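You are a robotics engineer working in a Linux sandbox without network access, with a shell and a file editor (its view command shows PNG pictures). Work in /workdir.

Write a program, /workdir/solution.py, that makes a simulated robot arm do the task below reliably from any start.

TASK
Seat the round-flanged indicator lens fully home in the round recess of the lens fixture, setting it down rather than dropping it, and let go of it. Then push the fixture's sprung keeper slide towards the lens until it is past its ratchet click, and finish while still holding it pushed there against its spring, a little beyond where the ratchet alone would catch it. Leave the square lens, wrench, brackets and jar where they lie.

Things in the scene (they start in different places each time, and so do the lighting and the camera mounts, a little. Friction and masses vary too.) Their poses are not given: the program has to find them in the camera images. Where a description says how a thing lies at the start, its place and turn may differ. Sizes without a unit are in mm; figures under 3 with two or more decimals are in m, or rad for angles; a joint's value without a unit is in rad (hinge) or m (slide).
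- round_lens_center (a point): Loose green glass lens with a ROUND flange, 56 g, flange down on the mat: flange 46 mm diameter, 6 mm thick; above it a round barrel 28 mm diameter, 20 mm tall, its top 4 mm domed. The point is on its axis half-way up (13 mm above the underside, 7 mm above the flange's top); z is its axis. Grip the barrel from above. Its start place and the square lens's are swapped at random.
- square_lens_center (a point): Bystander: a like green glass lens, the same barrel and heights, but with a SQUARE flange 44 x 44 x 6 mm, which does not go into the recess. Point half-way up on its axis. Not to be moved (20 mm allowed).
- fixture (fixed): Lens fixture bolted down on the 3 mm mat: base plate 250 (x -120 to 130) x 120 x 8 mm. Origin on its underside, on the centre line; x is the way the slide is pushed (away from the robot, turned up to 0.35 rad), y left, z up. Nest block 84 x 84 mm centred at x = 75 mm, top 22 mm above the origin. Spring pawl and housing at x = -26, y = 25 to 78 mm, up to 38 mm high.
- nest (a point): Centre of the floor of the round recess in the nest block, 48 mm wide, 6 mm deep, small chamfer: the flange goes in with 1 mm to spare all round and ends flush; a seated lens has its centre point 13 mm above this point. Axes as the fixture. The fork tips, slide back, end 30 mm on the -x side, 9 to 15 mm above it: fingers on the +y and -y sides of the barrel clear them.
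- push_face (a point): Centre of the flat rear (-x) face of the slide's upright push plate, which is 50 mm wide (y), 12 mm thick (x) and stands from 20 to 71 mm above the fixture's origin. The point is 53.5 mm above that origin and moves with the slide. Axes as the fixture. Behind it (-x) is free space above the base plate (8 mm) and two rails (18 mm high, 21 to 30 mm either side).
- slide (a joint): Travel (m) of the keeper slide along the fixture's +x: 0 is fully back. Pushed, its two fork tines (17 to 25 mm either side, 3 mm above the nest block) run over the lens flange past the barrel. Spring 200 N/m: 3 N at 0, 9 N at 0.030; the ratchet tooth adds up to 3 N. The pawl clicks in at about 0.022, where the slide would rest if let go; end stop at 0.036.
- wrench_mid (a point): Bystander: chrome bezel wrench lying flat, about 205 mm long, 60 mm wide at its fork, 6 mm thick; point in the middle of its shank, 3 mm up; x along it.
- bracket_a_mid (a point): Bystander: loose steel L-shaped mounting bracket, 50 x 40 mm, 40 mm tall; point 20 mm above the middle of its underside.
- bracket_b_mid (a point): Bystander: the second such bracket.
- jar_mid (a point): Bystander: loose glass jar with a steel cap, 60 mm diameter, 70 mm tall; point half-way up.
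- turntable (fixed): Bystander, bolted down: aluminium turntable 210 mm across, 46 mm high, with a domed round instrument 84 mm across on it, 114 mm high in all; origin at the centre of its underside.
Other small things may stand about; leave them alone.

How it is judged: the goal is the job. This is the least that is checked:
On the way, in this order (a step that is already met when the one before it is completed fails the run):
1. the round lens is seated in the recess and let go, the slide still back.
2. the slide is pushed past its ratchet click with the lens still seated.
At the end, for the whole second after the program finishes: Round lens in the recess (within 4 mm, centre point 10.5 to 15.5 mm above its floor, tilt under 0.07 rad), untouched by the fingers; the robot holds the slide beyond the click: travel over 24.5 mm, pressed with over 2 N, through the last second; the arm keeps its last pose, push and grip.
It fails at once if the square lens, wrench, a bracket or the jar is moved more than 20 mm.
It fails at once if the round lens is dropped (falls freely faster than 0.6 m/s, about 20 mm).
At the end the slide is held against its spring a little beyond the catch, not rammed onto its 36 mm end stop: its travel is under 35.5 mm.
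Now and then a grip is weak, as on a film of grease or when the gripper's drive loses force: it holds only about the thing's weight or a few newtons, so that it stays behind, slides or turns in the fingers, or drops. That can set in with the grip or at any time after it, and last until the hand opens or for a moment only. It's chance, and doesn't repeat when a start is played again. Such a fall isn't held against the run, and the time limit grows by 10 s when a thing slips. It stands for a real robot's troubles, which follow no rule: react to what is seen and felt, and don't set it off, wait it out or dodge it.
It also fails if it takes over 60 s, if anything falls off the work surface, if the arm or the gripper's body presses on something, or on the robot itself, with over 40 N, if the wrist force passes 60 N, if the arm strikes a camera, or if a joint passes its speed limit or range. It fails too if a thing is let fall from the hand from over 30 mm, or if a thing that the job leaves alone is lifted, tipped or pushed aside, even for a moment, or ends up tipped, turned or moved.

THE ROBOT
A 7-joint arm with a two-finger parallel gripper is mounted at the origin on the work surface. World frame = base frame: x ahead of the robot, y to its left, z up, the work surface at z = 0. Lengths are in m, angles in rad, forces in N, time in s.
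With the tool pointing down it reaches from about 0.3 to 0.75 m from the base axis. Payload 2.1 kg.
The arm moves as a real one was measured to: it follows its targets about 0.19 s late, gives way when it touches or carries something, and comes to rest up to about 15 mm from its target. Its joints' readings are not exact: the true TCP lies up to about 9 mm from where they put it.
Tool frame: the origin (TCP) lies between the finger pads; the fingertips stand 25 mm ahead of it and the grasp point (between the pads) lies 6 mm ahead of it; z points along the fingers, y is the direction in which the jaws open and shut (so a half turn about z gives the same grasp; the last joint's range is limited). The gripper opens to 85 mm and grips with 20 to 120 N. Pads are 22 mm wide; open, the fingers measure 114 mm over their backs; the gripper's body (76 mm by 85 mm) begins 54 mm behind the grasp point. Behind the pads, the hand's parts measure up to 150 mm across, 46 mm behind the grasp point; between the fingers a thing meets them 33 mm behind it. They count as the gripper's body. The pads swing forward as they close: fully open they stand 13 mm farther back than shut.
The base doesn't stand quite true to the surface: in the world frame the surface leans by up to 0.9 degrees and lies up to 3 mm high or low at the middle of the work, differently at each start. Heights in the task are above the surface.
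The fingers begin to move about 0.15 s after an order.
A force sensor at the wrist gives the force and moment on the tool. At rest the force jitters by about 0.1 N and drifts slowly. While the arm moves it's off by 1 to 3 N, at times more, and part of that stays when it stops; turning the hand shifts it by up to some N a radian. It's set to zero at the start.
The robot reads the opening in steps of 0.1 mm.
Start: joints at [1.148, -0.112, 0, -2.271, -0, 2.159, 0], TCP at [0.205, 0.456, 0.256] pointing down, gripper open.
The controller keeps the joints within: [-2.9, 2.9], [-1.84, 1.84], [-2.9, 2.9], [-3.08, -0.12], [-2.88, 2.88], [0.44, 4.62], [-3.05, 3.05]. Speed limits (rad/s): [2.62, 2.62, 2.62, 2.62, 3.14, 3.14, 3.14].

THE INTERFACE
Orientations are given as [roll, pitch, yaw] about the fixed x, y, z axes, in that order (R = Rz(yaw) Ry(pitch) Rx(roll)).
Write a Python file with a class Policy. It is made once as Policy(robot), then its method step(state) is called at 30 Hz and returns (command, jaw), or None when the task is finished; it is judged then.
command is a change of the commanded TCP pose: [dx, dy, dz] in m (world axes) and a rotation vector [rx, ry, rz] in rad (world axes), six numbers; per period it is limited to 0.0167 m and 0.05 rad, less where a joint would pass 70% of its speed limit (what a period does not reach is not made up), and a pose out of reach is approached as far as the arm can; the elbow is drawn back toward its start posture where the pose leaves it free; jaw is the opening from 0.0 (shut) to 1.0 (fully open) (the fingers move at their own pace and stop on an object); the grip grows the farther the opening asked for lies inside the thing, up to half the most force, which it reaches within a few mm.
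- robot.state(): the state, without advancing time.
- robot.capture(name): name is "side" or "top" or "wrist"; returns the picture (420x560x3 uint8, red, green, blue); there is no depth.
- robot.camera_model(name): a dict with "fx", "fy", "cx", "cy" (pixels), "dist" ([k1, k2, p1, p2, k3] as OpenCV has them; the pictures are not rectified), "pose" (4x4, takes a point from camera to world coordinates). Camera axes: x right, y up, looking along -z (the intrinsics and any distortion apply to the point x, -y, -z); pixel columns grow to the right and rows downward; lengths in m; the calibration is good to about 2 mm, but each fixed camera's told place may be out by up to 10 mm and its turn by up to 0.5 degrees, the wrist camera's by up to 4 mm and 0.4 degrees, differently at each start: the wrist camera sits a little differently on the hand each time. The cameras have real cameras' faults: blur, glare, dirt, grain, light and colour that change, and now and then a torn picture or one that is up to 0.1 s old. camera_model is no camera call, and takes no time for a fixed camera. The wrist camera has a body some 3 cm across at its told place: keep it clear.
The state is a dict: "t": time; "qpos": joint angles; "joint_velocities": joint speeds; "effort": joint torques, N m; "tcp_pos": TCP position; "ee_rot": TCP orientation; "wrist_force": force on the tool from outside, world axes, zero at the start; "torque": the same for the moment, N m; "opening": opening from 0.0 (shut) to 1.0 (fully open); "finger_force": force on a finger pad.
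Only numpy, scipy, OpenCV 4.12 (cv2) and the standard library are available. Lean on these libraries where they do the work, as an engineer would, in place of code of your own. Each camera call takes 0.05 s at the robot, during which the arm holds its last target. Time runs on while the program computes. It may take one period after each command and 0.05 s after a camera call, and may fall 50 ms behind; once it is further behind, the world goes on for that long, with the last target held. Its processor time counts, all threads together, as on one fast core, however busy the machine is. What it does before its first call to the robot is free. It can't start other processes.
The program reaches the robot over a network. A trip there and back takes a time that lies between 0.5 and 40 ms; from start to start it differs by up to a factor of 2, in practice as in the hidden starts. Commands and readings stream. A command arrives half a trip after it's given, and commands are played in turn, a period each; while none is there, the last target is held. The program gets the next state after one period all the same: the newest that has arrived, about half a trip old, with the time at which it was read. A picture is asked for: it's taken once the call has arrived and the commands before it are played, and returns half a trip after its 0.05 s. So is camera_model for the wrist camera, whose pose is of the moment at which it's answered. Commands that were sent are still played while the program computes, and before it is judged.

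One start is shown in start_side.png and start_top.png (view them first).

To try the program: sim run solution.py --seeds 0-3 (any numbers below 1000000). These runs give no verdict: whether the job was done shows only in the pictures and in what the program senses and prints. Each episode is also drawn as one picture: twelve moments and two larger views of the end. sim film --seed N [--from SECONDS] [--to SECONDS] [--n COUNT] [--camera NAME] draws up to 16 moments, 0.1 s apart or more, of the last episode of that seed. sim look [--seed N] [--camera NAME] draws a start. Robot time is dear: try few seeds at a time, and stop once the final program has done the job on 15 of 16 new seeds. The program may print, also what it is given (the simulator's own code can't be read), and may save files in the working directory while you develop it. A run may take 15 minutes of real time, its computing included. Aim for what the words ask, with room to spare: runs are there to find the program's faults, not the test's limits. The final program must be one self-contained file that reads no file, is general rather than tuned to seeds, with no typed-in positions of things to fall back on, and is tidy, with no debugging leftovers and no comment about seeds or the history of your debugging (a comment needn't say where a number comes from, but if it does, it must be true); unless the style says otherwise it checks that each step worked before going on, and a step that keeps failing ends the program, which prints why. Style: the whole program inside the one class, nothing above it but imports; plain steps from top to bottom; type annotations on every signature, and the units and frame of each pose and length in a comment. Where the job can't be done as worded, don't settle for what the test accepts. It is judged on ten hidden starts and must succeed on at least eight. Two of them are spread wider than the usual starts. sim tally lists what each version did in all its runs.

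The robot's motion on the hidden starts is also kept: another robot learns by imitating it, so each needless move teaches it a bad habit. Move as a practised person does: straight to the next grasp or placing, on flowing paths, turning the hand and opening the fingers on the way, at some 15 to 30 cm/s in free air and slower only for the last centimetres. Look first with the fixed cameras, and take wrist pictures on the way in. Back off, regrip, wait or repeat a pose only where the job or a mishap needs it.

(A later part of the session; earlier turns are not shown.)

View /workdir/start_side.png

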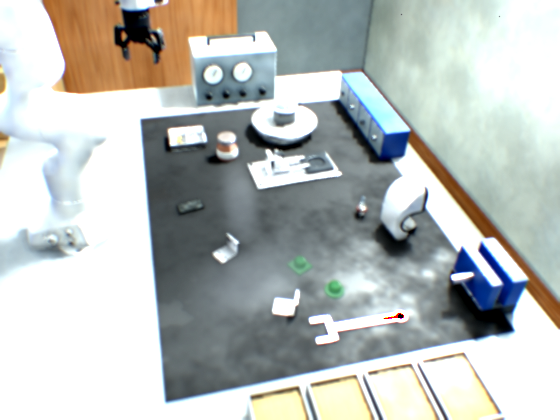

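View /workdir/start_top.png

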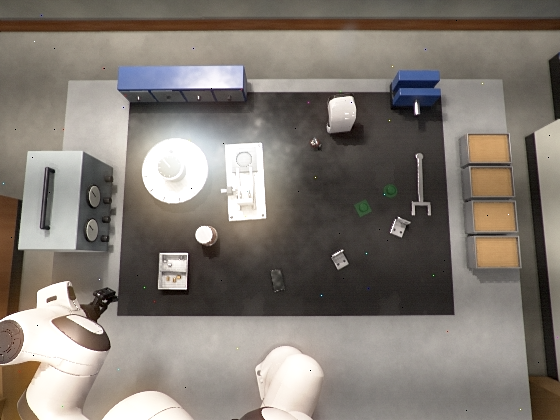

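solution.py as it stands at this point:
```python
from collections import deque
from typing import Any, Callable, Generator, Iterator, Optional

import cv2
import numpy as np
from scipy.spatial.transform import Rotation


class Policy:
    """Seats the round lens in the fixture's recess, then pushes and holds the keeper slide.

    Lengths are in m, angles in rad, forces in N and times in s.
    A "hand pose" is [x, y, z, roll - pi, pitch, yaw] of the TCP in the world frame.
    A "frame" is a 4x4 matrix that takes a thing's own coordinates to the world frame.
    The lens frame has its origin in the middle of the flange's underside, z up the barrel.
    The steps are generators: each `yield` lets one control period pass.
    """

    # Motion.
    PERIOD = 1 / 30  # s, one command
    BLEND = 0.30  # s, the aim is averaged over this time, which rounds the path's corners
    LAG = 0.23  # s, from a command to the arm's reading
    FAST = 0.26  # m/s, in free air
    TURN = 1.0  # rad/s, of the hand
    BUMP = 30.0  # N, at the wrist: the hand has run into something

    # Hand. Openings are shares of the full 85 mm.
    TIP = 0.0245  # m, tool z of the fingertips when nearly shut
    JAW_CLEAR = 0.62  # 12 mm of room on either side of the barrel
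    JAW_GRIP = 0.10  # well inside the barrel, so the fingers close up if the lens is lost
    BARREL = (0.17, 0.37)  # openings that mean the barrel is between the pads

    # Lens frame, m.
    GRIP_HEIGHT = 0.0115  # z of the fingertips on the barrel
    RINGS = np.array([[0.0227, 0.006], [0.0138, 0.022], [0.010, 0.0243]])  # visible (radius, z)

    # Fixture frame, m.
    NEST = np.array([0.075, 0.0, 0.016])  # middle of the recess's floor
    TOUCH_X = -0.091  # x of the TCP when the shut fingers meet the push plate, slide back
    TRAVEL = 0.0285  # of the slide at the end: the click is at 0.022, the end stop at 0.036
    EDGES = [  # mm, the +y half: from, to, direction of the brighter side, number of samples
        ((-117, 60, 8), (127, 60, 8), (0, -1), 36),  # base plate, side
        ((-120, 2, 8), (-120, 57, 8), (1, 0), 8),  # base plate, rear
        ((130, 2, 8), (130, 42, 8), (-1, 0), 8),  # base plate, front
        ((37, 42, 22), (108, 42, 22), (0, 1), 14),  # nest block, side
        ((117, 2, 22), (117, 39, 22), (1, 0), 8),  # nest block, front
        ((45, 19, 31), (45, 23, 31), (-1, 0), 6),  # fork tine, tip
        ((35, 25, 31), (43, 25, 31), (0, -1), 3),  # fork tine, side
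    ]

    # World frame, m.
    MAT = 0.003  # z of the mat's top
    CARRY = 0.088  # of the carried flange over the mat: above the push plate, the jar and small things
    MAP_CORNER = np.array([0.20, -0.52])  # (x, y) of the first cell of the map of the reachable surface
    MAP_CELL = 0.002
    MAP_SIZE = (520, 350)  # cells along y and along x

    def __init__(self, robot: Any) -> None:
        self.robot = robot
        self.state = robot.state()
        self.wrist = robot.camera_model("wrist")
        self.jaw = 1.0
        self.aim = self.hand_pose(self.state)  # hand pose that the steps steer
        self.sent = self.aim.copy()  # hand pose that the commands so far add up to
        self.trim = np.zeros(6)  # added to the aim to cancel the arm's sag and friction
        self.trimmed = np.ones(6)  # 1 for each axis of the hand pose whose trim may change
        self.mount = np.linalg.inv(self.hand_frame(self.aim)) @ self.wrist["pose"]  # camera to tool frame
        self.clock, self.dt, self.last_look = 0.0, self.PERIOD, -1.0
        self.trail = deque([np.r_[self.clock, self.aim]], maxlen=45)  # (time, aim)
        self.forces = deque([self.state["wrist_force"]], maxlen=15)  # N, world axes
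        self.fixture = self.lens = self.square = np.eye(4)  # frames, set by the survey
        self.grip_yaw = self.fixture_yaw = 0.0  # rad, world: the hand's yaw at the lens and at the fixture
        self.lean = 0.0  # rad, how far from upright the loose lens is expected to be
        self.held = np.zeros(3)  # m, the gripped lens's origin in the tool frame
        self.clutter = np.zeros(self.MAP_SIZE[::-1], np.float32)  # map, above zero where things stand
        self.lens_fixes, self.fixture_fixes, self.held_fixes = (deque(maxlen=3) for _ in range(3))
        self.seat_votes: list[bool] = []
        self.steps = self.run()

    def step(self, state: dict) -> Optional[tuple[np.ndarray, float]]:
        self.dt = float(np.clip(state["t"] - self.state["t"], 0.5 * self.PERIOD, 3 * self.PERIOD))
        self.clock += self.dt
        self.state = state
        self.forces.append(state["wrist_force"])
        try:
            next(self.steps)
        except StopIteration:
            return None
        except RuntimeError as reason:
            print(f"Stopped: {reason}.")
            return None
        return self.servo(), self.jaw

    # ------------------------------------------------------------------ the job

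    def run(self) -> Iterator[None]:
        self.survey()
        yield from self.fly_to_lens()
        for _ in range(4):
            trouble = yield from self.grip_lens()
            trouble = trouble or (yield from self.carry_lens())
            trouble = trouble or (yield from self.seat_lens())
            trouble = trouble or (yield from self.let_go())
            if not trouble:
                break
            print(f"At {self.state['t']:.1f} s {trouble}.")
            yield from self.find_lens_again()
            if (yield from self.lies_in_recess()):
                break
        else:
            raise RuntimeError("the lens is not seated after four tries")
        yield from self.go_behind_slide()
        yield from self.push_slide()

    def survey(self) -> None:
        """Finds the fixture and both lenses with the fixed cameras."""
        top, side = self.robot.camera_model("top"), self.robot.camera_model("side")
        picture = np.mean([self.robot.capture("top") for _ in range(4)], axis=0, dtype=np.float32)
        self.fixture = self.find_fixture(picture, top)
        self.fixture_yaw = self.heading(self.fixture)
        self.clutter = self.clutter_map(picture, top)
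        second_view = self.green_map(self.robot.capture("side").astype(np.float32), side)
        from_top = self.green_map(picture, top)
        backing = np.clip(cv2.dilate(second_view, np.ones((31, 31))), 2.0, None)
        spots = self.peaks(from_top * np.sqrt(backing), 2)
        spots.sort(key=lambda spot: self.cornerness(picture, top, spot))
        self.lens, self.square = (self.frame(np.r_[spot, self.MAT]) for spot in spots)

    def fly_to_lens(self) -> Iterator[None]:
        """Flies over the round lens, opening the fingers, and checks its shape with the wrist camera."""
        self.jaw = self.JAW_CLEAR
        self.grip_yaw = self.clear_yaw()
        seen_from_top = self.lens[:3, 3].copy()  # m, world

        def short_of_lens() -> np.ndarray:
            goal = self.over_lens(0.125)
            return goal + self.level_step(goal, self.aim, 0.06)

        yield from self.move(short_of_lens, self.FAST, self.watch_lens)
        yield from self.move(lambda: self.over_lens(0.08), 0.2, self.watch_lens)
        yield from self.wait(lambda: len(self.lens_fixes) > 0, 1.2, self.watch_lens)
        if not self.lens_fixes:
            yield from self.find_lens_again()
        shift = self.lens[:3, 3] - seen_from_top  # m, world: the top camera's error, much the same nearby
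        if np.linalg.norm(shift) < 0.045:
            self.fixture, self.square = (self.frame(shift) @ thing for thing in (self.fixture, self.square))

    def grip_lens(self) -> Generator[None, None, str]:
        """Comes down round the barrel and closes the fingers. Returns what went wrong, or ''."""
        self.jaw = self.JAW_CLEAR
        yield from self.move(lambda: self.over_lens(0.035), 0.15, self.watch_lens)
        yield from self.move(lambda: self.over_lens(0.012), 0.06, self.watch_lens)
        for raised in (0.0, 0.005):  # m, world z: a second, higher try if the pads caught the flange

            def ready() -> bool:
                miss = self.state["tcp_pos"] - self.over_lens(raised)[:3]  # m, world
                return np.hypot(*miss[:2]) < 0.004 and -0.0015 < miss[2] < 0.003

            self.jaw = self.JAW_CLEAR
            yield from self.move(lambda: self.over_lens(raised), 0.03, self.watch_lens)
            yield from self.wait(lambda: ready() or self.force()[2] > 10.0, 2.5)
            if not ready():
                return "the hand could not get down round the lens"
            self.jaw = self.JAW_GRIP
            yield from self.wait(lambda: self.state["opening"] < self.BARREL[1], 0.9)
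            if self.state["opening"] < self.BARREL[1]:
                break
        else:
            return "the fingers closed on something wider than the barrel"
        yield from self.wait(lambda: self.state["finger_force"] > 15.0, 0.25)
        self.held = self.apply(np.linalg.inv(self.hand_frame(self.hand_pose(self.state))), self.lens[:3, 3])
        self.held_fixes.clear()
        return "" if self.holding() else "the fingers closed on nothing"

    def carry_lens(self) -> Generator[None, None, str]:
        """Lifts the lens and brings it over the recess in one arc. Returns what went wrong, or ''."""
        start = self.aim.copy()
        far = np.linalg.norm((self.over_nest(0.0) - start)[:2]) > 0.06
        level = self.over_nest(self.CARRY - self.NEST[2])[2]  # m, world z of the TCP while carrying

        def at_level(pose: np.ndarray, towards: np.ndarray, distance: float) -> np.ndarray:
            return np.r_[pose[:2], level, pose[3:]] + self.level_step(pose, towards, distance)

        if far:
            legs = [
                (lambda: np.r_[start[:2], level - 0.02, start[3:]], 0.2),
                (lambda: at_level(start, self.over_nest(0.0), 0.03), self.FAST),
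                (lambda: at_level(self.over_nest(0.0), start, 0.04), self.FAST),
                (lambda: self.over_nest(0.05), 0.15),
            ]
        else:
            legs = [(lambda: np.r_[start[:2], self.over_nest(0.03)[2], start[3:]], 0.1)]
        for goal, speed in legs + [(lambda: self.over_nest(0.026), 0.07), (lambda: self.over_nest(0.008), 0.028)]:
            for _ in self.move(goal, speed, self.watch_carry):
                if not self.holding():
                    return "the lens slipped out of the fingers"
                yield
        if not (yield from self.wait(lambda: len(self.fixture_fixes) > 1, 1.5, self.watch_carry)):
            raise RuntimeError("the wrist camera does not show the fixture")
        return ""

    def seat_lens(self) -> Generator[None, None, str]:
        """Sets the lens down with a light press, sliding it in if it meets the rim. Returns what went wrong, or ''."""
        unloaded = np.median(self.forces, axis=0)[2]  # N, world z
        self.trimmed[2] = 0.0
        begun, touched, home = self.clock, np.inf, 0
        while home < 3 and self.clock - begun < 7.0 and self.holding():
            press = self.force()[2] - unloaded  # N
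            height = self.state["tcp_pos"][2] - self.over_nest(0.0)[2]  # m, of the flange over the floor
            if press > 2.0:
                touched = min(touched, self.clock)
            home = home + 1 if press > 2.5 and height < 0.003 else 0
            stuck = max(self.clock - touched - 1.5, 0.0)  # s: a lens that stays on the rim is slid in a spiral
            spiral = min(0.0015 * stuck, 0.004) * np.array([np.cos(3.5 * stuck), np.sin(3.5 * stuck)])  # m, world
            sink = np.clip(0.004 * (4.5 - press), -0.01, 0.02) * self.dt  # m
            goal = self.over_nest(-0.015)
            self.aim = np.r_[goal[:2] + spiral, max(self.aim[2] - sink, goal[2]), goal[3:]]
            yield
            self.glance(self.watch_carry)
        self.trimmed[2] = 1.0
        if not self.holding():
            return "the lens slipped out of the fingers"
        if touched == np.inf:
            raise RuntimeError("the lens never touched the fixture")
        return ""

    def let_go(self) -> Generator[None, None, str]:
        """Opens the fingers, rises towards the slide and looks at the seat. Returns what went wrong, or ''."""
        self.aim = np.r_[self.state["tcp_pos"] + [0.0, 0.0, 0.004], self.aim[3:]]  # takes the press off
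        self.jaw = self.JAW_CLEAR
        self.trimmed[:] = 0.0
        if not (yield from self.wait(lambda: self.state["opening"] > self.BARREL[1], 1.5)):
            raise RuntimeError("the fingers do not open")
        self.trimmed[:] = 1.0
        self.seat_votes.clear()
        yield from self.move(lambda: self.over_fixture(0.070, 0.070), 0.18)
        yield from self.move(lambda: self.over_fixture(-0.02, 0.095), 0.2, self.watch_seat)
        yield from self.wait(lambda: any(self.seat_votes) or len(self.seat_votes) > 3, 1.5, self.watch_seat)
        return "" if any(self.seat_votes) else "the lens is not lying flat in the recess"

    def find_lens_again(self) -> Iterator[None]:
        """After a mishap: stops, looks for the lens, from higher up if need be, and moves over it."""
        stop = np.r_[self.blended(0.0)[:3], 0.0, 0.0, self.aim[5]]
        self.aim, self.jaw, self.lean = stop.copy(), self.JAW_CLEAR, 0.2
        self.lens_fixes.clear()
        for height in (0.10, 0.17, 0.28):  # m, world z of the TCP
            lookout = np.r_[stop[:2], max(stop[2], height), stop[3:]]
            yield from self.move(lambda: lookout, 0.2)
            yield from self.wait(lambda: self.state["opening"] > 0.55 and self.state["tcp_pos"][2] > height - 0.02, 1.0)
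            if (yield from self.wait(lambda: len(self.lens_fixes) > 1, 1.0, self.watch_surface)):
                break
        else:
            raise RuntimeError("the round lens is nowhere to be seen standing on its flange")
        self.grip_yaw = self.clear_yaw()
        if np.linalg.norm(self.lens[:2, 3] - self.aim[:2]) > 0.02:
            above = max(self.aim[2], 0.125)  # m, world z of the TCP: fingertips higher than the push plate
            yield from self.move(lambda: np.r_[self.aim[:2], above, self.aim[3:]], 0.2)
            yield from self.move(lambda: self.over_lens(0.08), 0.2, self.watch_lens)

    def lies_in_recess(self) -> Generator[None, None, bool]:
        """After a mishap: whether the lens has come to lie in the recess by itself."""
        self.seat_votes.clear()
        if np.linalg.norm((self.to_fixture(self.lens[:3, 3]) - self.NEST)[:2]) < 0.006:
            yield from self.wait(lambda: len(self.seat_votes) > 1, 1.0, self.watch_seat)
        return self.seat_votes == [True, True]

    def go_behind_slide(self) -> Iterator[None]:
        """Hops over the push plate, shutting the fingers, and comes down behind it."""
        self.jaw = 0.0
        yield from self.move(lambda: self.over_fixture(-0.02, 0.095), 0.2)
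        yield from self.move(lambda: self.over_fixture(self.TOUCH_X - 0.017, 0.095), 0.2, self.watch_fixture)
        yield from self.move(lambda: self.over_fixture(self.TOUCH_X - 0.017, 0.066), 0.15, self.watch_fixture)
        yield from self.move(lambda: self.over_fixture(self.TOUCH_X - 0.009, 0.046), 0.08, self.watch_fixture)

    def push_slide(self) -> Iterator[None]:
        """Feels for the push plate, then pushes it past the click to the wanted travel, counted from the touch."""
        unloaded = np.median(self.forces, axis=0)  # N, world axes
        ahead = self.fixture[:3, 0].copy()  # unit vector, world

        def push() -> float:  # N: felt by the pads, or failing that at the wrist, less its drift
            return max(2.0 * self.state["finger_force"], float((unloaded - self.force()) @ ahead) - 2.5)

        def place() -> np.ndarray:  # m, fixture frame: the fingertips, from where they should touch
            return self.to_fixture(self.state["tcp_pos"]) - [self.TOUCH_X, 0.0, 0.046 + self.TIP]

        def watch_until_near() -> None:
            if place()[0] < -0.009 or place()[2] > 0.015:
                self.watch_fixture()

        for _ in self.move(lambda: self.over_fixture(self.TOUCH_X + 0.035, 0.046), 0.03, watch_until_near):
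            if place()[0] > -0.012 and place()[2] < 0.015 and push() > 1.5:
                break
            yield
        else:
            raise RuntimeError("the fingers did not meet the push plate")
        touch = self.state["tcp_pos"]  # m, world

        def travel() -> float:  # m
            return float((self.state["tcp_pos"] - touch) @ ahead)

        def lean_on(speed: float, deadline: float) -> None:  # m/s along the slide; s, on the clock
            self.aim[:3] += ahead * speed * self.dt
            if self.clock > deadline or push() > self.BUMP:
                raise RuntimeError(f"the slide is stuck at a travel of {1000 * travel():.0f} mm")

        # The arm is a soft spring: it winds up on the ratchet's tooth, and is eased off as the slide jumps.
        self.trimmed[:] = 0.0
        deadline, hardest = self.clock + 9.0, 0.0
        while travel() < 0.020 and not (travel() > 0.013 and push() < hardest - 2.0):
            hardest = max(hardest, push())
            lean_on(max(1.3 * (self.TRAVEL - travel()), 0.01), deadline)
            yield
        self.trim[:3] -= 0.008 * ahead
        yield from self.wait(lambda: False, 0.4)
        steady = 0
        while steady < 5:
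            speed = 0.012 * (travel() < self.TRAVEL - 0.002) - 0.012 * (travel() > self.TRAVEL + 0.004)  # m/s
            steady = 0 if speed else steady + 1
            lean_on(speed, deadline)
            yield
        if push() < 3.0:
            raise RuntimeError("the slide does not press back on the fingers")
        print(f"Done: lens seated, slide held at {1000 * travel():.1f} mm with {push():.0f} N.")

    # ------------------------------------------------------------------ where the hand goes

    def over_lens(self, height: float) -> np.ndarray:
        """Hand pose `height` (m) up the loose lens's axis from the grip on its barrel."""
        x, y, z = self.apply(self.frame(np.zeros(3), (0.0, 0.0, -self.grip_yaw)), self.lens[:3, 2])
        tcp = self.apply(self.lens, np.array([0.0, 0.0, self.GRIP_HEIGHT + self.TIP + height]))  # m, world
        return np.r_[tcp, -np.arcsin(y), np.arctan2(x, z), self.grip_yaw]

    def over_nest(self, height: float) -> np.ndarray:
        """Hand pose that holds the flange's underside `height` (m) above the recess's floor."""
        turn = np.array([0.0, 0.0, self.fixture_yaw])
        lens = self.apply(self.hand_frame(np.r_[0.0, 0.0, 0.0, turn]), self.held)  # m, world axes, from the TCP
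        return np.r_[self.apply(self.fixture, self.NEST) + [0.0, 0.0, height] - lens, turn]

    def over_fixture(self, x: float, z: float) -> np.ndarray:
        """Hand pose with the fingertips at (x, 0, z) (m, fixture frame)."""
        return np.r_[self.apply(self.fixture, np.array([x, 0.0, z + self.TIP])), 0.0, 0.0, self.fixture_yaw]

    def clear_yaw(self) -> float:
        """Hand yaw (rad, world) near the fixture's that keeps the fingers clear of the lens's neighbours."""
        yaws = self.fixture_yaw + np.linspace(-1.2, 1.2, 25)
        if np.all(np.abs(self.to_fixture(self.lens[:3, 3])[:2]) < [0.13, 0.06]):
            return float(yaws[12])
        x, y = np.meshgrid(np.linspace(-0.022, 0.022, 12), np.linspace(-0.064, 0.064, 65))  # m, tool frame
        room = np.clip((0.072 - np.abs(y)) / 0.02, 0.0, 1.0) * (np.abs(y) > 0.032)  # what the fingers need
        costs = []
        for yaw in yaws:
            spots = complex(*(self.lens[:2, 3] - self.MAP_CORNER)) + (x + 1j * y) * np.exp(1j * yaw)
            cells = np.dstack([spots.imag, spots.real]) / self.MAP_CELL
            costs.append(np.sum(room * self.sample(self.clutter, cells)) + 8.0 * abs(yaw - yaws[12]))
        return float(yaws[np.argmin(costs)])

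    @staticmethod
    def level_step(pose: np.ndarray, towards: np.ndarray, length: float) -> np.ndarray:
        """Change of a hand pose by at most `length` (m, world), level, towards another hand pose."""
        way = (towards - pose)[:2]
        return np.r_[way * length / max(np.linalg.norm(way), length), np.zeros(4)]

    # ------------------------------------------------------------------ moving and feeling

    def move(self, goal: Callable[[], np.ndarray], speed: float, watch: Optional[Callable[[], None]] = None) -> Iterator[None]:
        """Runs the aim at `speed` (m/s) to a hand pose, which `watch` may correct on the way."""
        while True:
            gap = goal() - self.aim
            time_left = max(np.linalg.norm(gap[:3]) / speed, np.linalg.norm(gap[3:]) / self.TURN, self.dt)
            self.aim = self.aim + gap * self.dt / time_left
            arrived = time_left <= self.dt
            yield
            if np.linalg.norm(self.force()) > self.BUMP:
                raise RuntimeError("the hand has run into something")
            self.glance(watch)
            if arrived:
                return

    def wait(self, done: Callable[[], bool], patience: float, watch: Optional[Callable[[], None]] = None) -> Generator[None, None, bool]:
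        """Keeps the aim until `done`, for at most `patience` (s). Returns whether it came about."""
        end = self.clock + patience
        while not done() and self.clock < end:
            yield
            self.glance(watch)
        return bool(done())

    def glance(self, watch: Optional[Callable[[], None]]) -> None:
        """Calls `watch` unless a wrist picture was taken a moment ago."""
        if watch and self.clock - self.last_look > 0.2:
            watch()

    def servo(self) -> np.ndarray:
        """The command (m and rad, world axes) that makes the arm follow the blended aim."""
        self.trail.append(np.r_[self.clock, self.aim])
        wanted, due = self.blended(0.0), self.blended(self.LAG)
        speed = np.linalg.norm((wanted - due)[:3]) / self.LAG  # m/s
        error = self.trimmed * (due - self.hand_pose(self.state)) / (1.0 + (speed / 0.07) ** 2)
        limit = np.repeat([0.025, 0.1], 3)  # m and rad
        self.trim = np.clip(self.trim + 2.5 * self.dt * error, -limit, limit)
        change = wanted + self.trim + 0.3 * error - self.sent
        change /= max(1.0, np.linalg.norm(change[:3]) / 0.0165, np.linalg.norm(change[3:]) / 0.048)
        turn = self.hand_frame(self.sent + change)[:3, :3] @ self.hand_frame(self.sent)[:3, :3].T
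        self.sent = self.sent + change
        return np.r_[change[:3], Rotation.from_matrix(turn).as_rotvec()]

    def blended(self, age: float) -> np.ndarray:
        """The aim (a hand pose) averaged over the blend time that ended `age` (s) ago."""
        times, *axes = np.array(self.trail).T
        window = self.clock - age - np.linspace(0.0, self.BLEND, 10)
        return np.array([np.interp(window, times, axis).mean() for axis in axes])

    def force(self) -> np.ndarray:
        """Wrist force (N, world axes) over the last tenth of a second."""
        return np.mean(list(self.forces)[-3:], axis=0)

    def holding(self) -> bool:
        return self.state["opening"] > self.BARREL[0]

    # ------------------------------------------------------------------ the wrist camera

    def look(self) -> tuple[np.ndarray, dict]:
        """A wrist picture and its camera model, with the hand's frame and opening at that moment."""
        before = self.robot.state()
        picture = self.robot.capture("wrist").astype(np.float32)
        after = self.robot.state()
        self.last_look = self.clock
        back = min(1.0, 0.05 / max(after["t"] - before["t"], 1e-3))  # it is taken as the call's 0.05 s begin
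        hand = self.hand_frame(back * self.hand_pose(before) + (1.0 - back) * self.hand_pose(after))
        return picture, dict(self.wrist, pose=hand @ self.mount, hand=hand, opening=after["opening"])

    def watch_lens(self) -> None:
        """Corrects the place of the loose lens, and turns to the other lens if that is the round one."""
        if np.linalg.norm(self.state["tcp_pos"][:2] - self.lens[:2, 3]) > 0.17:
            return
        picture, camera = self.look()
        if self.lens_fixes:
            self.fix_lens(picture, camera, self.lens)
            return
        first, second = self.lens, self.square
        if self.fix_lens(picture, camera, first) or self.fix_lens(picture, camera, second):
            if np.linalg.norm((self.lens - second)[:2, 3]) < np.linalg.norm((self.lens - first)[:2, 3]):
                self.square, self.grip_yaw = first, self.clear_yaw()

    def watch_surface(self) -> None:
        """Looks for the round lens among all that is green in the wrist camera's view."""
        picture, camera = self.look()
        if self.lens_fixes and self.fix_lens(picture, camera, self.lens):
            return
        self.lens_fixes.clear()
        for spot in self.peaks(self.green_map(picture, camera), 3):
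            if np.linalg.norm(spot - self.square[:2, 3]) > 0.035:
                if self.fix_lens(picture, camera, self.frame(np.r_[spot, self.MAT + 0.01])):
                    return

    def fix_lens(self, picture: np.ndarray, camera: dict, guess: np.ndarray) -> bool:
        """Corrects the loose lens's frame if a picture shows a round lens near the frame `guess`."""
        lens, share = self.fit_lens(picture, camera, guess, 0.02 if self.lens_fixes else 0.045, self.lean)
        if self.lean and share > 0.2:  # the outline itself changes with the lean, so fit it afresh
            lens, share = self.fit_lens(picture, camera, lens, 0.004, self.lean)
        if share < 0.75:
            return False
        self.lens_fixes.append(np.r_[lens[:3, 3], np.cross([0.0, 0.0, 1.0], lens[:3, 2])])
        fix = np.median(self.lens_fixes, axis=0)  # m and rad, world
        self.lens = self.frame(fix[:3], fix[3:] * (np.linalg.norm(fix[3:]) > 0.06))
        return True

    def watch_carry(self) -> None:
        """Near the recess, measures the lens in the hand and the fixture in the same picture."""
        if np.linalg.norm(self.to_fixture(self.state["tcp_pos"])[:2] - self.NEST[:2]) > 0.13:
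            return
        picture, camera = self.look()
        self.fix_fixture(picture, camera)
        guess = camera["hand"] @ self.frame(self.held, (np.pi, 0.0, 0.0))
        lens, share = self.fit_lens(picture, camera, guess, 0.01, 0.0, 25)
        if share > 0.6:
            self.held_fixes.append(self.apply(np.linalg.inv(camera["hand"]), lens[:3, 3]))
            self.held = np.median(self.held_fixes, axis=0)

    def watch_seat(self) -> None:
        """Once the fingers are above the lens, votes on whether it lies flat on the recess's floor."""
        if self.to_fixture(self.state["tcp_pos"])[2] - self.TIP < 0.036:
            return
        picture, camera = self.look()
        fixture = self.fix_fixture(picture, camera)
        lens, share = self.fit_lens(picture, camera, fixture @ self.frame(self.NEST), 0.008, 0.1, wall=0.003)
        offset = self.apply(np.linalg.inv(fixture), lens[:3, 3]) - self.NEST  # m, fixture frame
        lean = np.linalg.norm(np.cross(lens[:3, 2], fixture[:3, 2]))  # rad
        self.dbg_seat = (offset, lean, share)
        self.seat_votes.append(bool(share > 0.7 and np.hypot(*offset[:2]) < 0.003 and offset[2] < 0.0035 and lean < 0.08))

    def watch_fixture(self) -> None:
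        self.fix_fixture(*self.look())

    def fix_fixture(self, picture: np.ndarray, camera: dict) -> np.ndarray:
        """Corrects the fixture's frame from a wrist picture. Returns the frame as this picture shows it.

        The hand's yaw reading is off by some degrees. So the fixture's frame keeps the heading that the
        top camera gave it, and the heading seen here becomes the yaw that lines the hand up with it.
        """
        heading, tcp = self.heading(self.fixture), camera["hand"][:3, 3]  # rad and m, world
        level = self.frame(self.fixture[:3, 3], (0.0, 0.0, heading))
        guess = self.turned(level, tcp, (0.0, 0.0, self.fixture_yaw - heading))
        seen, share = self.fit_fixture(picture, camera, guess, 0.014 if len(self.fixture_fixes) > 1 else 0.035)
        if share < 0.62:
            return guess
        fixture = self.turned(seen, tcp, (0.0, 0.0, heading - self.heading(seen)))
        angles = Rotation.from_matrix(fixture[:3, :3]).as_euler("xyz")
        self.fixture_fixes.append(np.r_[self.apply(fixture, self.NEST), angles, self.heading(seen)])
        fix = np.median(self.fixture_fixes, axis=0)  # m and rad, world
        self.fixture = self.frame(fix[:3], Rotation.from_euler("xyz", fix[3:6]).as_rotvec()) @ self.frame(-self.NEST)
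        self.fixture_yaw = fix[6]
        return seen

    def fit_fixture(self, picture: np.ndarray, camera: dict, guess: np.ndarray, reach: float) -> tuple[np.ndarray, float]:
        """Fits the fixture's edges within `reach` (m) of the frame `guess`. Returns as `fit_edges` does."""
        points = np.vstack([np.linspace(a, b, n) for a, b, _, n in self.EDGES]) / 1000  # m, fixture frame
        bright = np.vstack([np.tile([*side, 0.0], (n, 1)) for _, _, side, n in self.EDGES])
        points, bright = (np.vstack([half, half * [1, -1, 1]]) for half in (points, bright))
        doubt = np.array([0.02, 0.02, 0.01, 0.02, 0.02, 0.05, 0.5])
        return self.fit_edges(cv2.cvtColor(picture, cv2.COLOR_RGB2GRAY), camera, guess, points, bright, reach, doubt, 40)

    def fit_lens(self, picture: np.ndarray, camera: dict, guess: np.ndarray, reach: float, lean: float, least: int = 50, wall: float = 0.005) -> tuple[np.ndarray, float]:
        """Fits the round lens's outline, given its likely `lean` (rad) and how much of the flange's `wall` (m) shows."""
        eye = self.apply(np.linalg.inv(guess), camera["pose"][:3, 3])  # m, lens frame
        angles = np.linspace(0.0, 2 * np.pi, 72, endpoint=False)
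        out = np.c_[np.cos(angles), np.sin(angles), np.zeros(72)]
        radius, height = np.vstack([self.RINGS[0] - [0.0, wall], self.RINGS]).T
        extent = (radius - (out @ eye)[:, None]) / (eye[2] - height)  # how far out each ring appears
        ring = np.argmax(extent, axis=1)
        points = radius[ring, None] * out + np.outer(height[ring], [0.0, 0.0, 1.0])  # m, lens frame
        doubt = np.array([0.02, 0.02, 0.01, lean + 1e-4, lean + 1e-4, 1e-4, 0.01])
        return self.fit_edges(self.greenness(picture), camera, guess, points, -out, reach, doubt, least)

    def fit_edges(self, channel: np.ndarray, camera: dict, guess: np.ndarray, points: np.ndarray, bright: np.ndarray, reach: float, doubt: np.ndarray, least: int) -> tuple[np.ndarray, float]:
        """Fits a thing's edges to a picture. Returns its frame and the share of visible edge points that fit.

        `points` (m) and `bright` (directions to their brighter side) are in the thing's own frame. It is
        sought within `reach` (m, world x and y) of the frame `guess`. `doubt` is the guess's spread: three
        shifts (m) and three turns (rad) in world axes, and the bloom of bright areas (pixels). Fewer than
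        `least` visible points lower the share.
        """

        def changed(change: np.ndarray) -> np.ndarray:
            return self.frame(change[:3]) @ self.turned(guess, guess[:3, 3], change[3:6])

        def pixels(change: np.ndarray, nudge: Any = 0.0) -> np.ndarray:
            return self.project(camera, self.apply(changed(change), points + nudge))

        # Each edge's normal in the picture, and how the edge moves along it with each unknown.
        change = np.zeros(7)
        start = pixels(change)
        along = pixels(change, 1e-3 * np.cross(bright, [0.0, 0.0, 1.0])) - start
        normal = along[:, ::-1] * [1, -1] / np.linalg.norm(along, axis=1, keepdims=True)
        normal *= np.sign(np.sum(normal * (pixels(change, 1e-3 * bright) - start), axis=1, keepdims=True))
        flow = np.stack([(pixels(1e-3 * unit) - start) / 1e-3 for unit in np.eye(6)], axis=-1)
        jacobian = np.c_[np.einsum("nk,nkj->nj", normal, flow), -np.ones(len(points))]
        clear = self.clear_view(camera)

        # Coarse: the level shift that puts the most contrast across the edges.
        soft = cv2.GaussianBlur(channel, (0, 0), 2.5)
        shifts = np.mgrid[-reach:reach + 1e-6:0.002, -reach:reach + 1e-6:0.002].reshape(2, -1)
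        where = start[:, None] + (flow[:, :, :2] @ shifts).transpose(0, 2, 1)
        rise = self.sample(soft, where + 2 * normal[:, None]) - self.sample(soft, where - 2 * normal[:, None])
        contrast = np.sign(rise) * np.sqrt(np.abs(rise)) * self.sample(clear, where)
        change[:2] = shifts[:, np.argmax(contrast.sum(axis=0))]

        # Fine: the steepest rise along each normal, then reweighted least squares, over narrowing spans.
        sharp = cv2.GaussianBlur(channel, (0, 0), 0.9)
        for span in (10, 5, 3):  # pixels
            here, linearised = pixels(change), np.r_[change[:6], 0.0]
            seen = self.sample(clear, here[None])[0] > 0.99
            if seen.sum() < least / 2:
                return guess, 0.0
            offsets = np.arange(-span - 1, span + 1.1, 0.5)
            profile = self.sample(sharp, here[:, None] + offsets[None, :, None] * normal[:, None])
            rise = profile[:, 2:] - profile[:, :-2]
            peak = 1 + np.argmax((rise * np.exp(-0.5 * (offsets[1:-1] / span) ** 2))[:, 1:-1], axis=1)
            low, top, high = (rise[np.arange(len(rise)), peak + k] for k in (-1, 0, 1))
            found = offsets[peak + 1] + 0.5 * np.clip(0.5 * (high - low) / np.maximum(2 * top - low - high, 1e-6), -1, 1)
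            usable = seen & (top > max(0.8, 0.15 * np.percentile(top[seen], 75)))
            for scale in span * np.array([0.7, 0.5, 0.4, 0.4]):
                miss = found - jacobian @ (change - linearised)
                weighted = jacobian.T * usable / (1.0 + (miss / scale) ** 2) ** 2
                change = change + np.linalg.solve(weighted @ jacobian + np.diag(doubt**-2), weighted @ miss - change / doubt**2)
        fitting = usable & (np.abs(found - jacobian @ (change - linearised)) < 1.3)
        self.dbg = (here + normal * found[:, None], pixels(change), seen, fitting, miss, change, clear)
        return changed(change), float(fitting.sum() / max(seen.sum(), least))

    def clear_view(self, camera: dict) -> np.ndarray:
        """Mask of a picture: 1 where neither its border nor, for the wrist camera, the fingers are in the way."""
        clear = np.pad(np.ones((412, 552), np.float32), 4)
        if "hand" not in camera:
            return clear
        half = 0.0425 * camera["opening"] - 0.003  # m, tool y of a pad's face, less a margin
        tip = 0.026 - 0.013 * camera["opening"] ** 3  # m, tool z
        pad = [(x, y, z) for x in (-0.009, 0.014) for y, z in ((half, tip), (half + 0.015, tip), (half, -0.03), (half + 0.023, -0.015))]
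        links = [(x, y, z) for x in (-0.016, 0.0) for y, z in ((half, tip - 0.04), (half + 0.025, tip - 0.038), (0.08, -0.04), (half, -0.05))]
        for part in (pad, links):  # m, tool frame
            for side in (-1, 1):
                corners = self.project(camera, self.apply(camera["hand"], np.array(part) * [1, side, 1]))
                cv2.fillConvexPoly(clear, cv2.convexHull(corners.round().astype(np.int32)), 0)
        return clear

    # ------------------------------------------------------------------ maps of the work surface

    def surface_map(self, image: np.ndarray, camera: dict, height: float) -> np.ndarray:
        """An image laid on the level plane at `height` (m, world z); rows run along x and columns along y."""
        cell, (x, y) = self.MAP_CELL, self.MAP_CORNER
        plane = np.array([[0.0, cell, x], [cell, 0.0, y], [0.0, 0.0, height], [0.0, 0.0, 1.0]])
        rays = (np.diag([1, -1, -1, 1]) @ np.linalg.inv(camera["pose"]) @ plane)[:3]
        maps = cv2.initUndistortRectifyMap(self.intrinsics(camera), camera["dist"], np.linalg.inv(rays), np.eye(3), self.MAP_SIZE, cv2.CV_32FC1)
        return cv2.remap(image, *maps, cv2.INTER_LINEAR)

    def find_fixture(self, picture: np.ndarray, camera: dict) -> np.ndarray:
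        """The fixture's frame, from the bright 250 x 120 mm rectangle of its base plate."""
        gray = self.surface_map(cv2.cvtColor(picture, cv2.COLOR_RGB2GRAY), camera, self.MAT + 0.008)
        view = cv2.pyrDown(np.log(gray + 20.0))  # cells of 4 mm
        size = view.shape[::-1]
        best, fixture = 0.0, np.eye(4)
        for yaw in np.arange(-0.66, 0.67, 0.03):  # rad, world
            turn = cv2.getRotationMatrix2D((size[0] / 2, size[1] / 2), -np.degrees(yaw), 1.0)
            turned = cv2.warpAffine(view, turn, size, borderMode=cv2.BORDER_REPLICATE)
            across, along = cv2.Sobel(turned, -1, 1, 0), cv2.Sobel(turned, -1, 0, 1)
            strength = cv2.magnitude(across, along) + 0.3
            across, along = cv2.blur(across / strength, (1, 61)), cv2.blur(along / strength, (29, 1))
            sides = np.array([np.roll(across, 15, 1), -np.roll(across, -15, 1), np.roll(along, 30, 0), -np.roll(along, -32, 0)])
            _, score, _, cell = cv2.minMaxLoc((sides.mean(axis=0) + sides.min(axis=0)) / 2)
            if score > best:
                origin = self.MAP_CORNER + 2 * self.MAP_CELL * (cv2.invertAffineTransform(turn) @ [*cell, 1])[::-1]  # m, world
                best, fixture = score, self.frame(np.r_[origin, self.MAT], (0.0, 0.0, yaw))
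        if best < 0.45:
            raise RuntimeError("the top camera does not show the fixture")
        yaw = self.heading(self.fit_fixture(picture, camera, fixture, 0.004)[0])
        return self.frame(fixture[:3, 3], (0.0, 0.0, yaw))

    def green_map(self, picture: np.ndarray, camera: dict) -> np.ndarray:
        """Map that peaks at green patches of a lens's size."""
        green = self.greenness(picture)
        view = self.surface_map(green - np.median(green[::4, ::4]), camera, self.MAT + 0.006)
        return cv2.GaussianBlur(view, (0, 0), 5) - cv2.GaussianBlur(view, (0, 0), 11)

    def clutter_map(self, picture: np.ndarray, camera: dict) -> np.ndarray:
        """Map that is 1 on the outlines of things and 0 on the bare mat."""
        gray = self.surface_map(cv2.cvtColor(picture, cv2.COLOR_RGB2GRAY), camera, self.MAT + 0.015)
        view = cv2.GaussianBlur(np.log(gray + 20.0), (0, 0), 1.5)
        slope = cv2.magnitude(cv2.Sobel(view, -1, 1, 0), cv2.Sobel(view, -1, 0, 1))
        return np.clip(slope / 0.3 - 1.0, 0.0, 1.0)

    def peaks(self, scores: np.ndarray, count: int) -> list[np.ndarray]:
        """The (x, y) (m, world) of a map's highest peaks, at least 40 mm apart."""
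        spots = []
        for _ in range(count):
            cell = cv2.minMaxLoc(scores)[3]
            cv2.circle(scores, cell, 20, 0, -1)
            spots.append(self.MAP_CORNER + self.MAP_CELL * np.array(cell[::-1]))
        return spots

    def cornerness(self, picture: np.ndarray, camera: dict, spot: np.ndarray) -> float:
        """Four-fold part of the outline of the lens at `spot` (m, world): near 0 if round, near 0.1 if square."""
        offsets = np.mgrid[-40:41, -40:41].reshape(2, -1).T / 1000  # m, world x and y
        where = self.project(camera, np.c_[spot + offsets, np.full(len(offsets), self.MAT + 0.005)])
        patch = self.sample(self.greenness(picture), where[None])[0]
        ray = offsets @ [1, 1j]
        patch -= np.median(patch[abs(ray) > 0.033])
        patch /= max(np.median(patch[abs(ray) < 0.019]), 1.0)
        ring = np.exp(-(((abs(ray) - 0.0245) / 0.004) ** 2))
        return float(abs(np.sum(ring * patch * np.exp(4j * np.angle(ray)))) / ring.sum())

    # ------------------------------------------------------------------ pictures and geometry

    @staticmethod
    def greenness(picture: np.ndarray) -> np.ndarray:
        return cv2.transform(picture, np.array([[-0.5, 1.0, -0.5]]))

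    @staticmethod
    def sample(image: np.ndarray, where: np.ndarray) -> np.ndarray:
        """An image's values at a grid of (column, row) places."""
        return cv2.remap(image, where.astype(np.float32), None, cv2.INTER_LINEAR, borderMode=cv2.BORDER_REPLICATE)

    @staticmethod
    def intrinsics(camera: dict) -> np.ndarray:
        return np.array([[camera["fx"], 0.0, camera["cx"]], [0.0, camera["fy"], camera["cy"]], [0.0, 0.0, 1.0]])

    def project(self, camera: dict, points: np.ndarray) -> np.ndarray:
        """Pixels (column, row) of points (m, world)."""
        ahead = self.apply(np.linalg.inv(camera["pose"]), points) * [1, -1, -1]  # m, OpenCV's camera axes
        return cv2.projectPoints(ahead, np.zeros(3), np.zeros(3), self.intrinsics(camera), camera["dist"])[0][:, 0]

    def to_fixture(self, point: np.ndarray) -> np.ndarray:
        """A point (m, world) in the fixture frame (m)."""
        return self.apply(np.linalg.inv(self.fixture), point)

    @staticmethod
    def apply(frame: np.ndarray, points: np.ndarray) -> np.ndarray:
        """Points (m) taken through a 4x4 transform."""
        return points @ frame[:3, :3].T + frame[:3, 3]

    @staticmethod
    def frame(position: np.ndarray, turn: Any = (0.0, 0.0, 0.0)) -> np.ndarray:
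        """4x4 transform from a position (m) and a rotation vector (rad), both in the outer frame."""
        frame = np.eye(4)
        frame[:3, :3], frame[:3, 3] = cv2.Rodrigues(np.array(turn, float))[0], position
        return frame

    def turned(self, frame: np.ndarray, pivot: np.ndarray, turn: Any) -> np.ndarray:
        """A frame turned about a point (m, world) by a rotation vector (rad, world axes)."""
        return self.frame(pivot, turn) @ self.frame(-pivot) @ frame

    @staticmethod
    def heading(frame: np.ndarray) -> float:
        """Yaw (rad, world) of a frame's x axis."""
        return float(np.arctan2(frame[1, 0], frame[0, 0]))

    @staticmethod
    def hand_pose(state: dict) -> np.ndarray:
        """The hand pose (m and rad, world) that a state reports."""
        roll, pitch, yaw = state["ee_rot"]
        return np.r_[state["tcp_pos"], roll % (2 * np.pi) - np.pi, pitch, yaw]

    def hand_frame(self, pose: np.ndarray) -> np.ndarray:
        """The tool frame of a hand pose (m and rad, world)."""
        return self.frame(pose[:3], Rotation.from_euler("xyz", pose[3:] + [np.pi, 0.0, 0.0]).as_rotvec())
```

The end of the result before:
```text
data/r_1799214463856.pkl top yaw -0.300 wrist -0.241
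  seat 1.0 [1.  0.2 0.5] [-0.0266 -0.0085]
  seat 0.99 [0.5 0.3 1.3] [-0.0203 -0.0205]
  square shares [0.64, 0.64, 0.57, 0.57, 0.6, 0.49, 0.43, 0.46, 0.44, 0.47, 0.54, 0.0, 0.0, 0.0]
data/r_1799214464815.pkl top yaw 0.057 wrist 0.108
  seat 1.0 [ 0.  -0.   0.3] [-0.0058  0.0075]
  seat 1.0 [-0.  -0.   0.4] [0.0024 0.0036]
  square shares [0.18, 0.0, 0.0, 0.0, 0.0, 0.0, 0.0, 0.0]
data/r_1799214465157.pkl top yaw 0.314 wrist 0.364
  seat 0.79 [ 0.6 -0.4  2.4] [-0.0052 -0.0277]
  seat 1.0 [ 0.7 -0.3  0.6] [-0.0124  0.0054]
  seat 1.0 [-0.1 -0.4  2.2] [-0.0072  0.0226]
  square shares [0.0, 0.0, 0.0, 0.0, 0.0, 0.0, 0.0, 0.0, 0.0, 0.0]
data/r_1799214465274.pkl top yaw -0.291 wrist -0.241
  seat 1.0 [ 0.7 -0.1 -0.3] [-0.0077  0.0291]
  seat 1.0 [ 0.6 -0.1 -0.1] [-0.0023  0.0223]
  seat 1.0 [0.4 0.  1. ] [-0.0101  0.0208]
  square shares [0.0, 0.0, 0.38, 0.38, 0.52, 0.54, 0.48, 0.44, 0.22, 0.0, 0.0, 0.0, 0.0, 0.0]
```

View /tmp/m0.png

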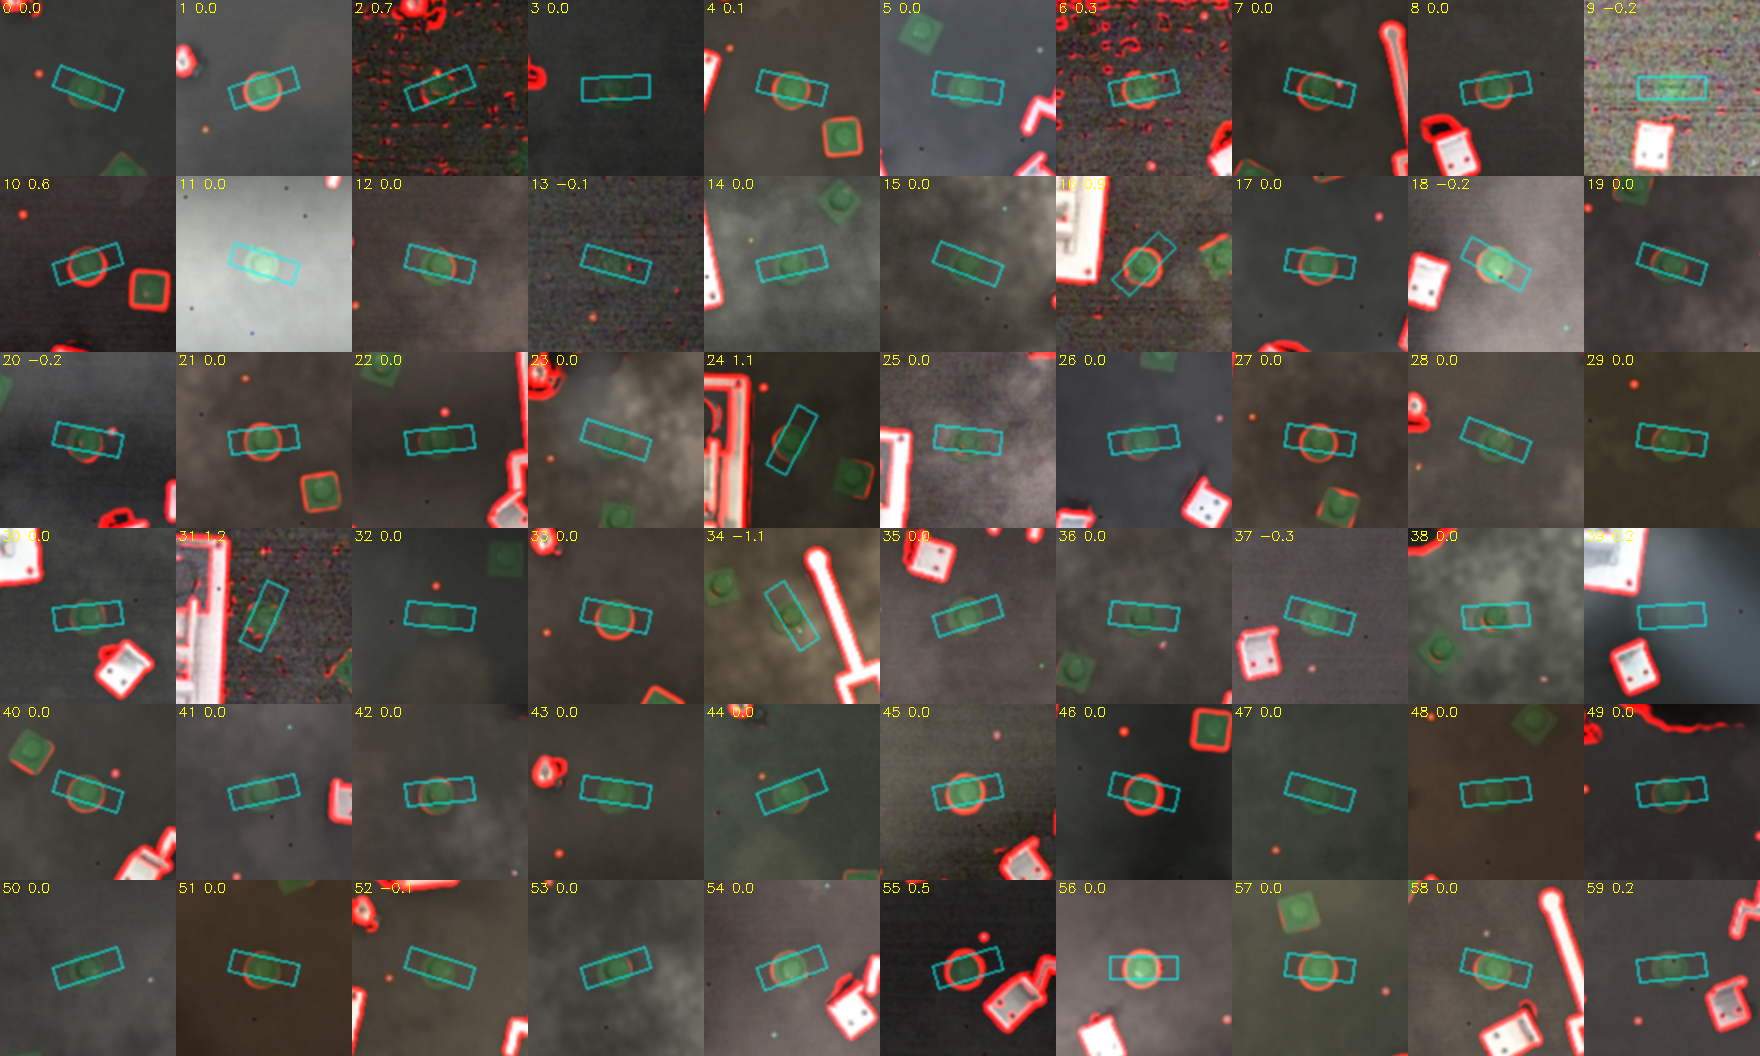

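```bash
cd /workdir; mv data/r_* data/old/; sed -i 's/+ 8.0 \* abs(yaw - yaws\[12\])/+ 20.0 * abs(yaw - yaws[12])/' solution.py; for s in 31 55 49 39; do sim run dev/logged.py --seeds $s; done
```

```text
seed 31: ran (18.44 s, 0.12 s of it while the program computed)
  peaks (forces smoothed over 0.04 s; joint_speed as a share of its limit): {'wrist_N': 14.59, 'joint_speed': 0.42}
  printed:
      seated in 3.1 s [-1.  -0.  -1.  -0.1 -1.4  0.1] held [-1.  -2.4 35.7] yaw 1.20 twist 0.047
      seat [-0.3  0.2 -0.5] 0.024 1.0 True
      seat [-0.4  0.2 -0.5] 0.025 1.0 True
    Done: lens seated, slide held at 28.2 mm with 9 N.
    /workdir/data/r_1799214657032.pkl
seed 31 drawn, picture: /workdir/pics/film_11_31.png
1 run
seed 55: ran (17.37 s, 0.05 s of it while the program computed)
  peaks (forces smoothed over 0.04 s; joint_speed as a share of its limit): {'wrist_N': 13.94, 'joint_speed': 0.27}
  printed:
      seated in 1.3 s [ 1.   0.5  0.5  0.9 -3.4 -4.9] held [-1.3  1.3 34.8] yaw 0.50 twist 0.057
      seat [0.9 0.8 0.3] 0.04 0.97 True
      seat [0.6 0.8 0.7] 0.028 0.96 True
    Done: lens seated, slide held at 28.5 mm with 9 N.
    /workdir/data/r_1799214689215.pkl
seed 55 drawn, picture: /workdir/pics/film_12_55.png
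1 run
seed 49: ran (17.01 s, 0.1 s of it while the program computed)
  peaks (forces smoothed over 0.04 s; joint_speed as a share of its limit): {'wrist_N': 14.23, 'joint_speed': 0.27}
  printed:
      seated in 1.4 s [ 1.7  0.2 -3.2 -0.2 -3.6 -1. ] held [ 0.4 -1.2 36.5] yaw 0.00 twist 0.062
      seat [ 0.4 -0.2 -1. ] 0.032 0.99 True
      seat [ 0.1 -0.2 -0.5] 0.023 1.0 True
    Done: lens seated, slide held at 28.6 mm with 9 N.
    /workdir/data/r_1799214719475.pkl
seed 49 drawn, picture: /workdir/pics/film_13_49.png
1 run
seed 39: ran (15.65 s)
  peaks (forces smoothed over 0.04 s; joint_speed as a share of its limit): {'wrist_N': 14.49, 'joint_speed': 0.35}
  printed:
      seated in 1.4 s [ 1.5  0.2 -2.8  5.7 -2.3 -4.5] held [ 0.3 -1.4 37.5] yaw 0.10 twist 0.044
      seat [ 0.6  0.8 -0.9] 0.008 1.0 True
      seat [ 0.4  0.9 -0.6] 0.018 1.0 True
    Done: lens seated, slide held at 28.7 mm with 9 N.
    /workdir/data/r_1799214749827.pkl
seed 39 drawn, picture: /workdir/pics/film_14_39.png
1 run
```

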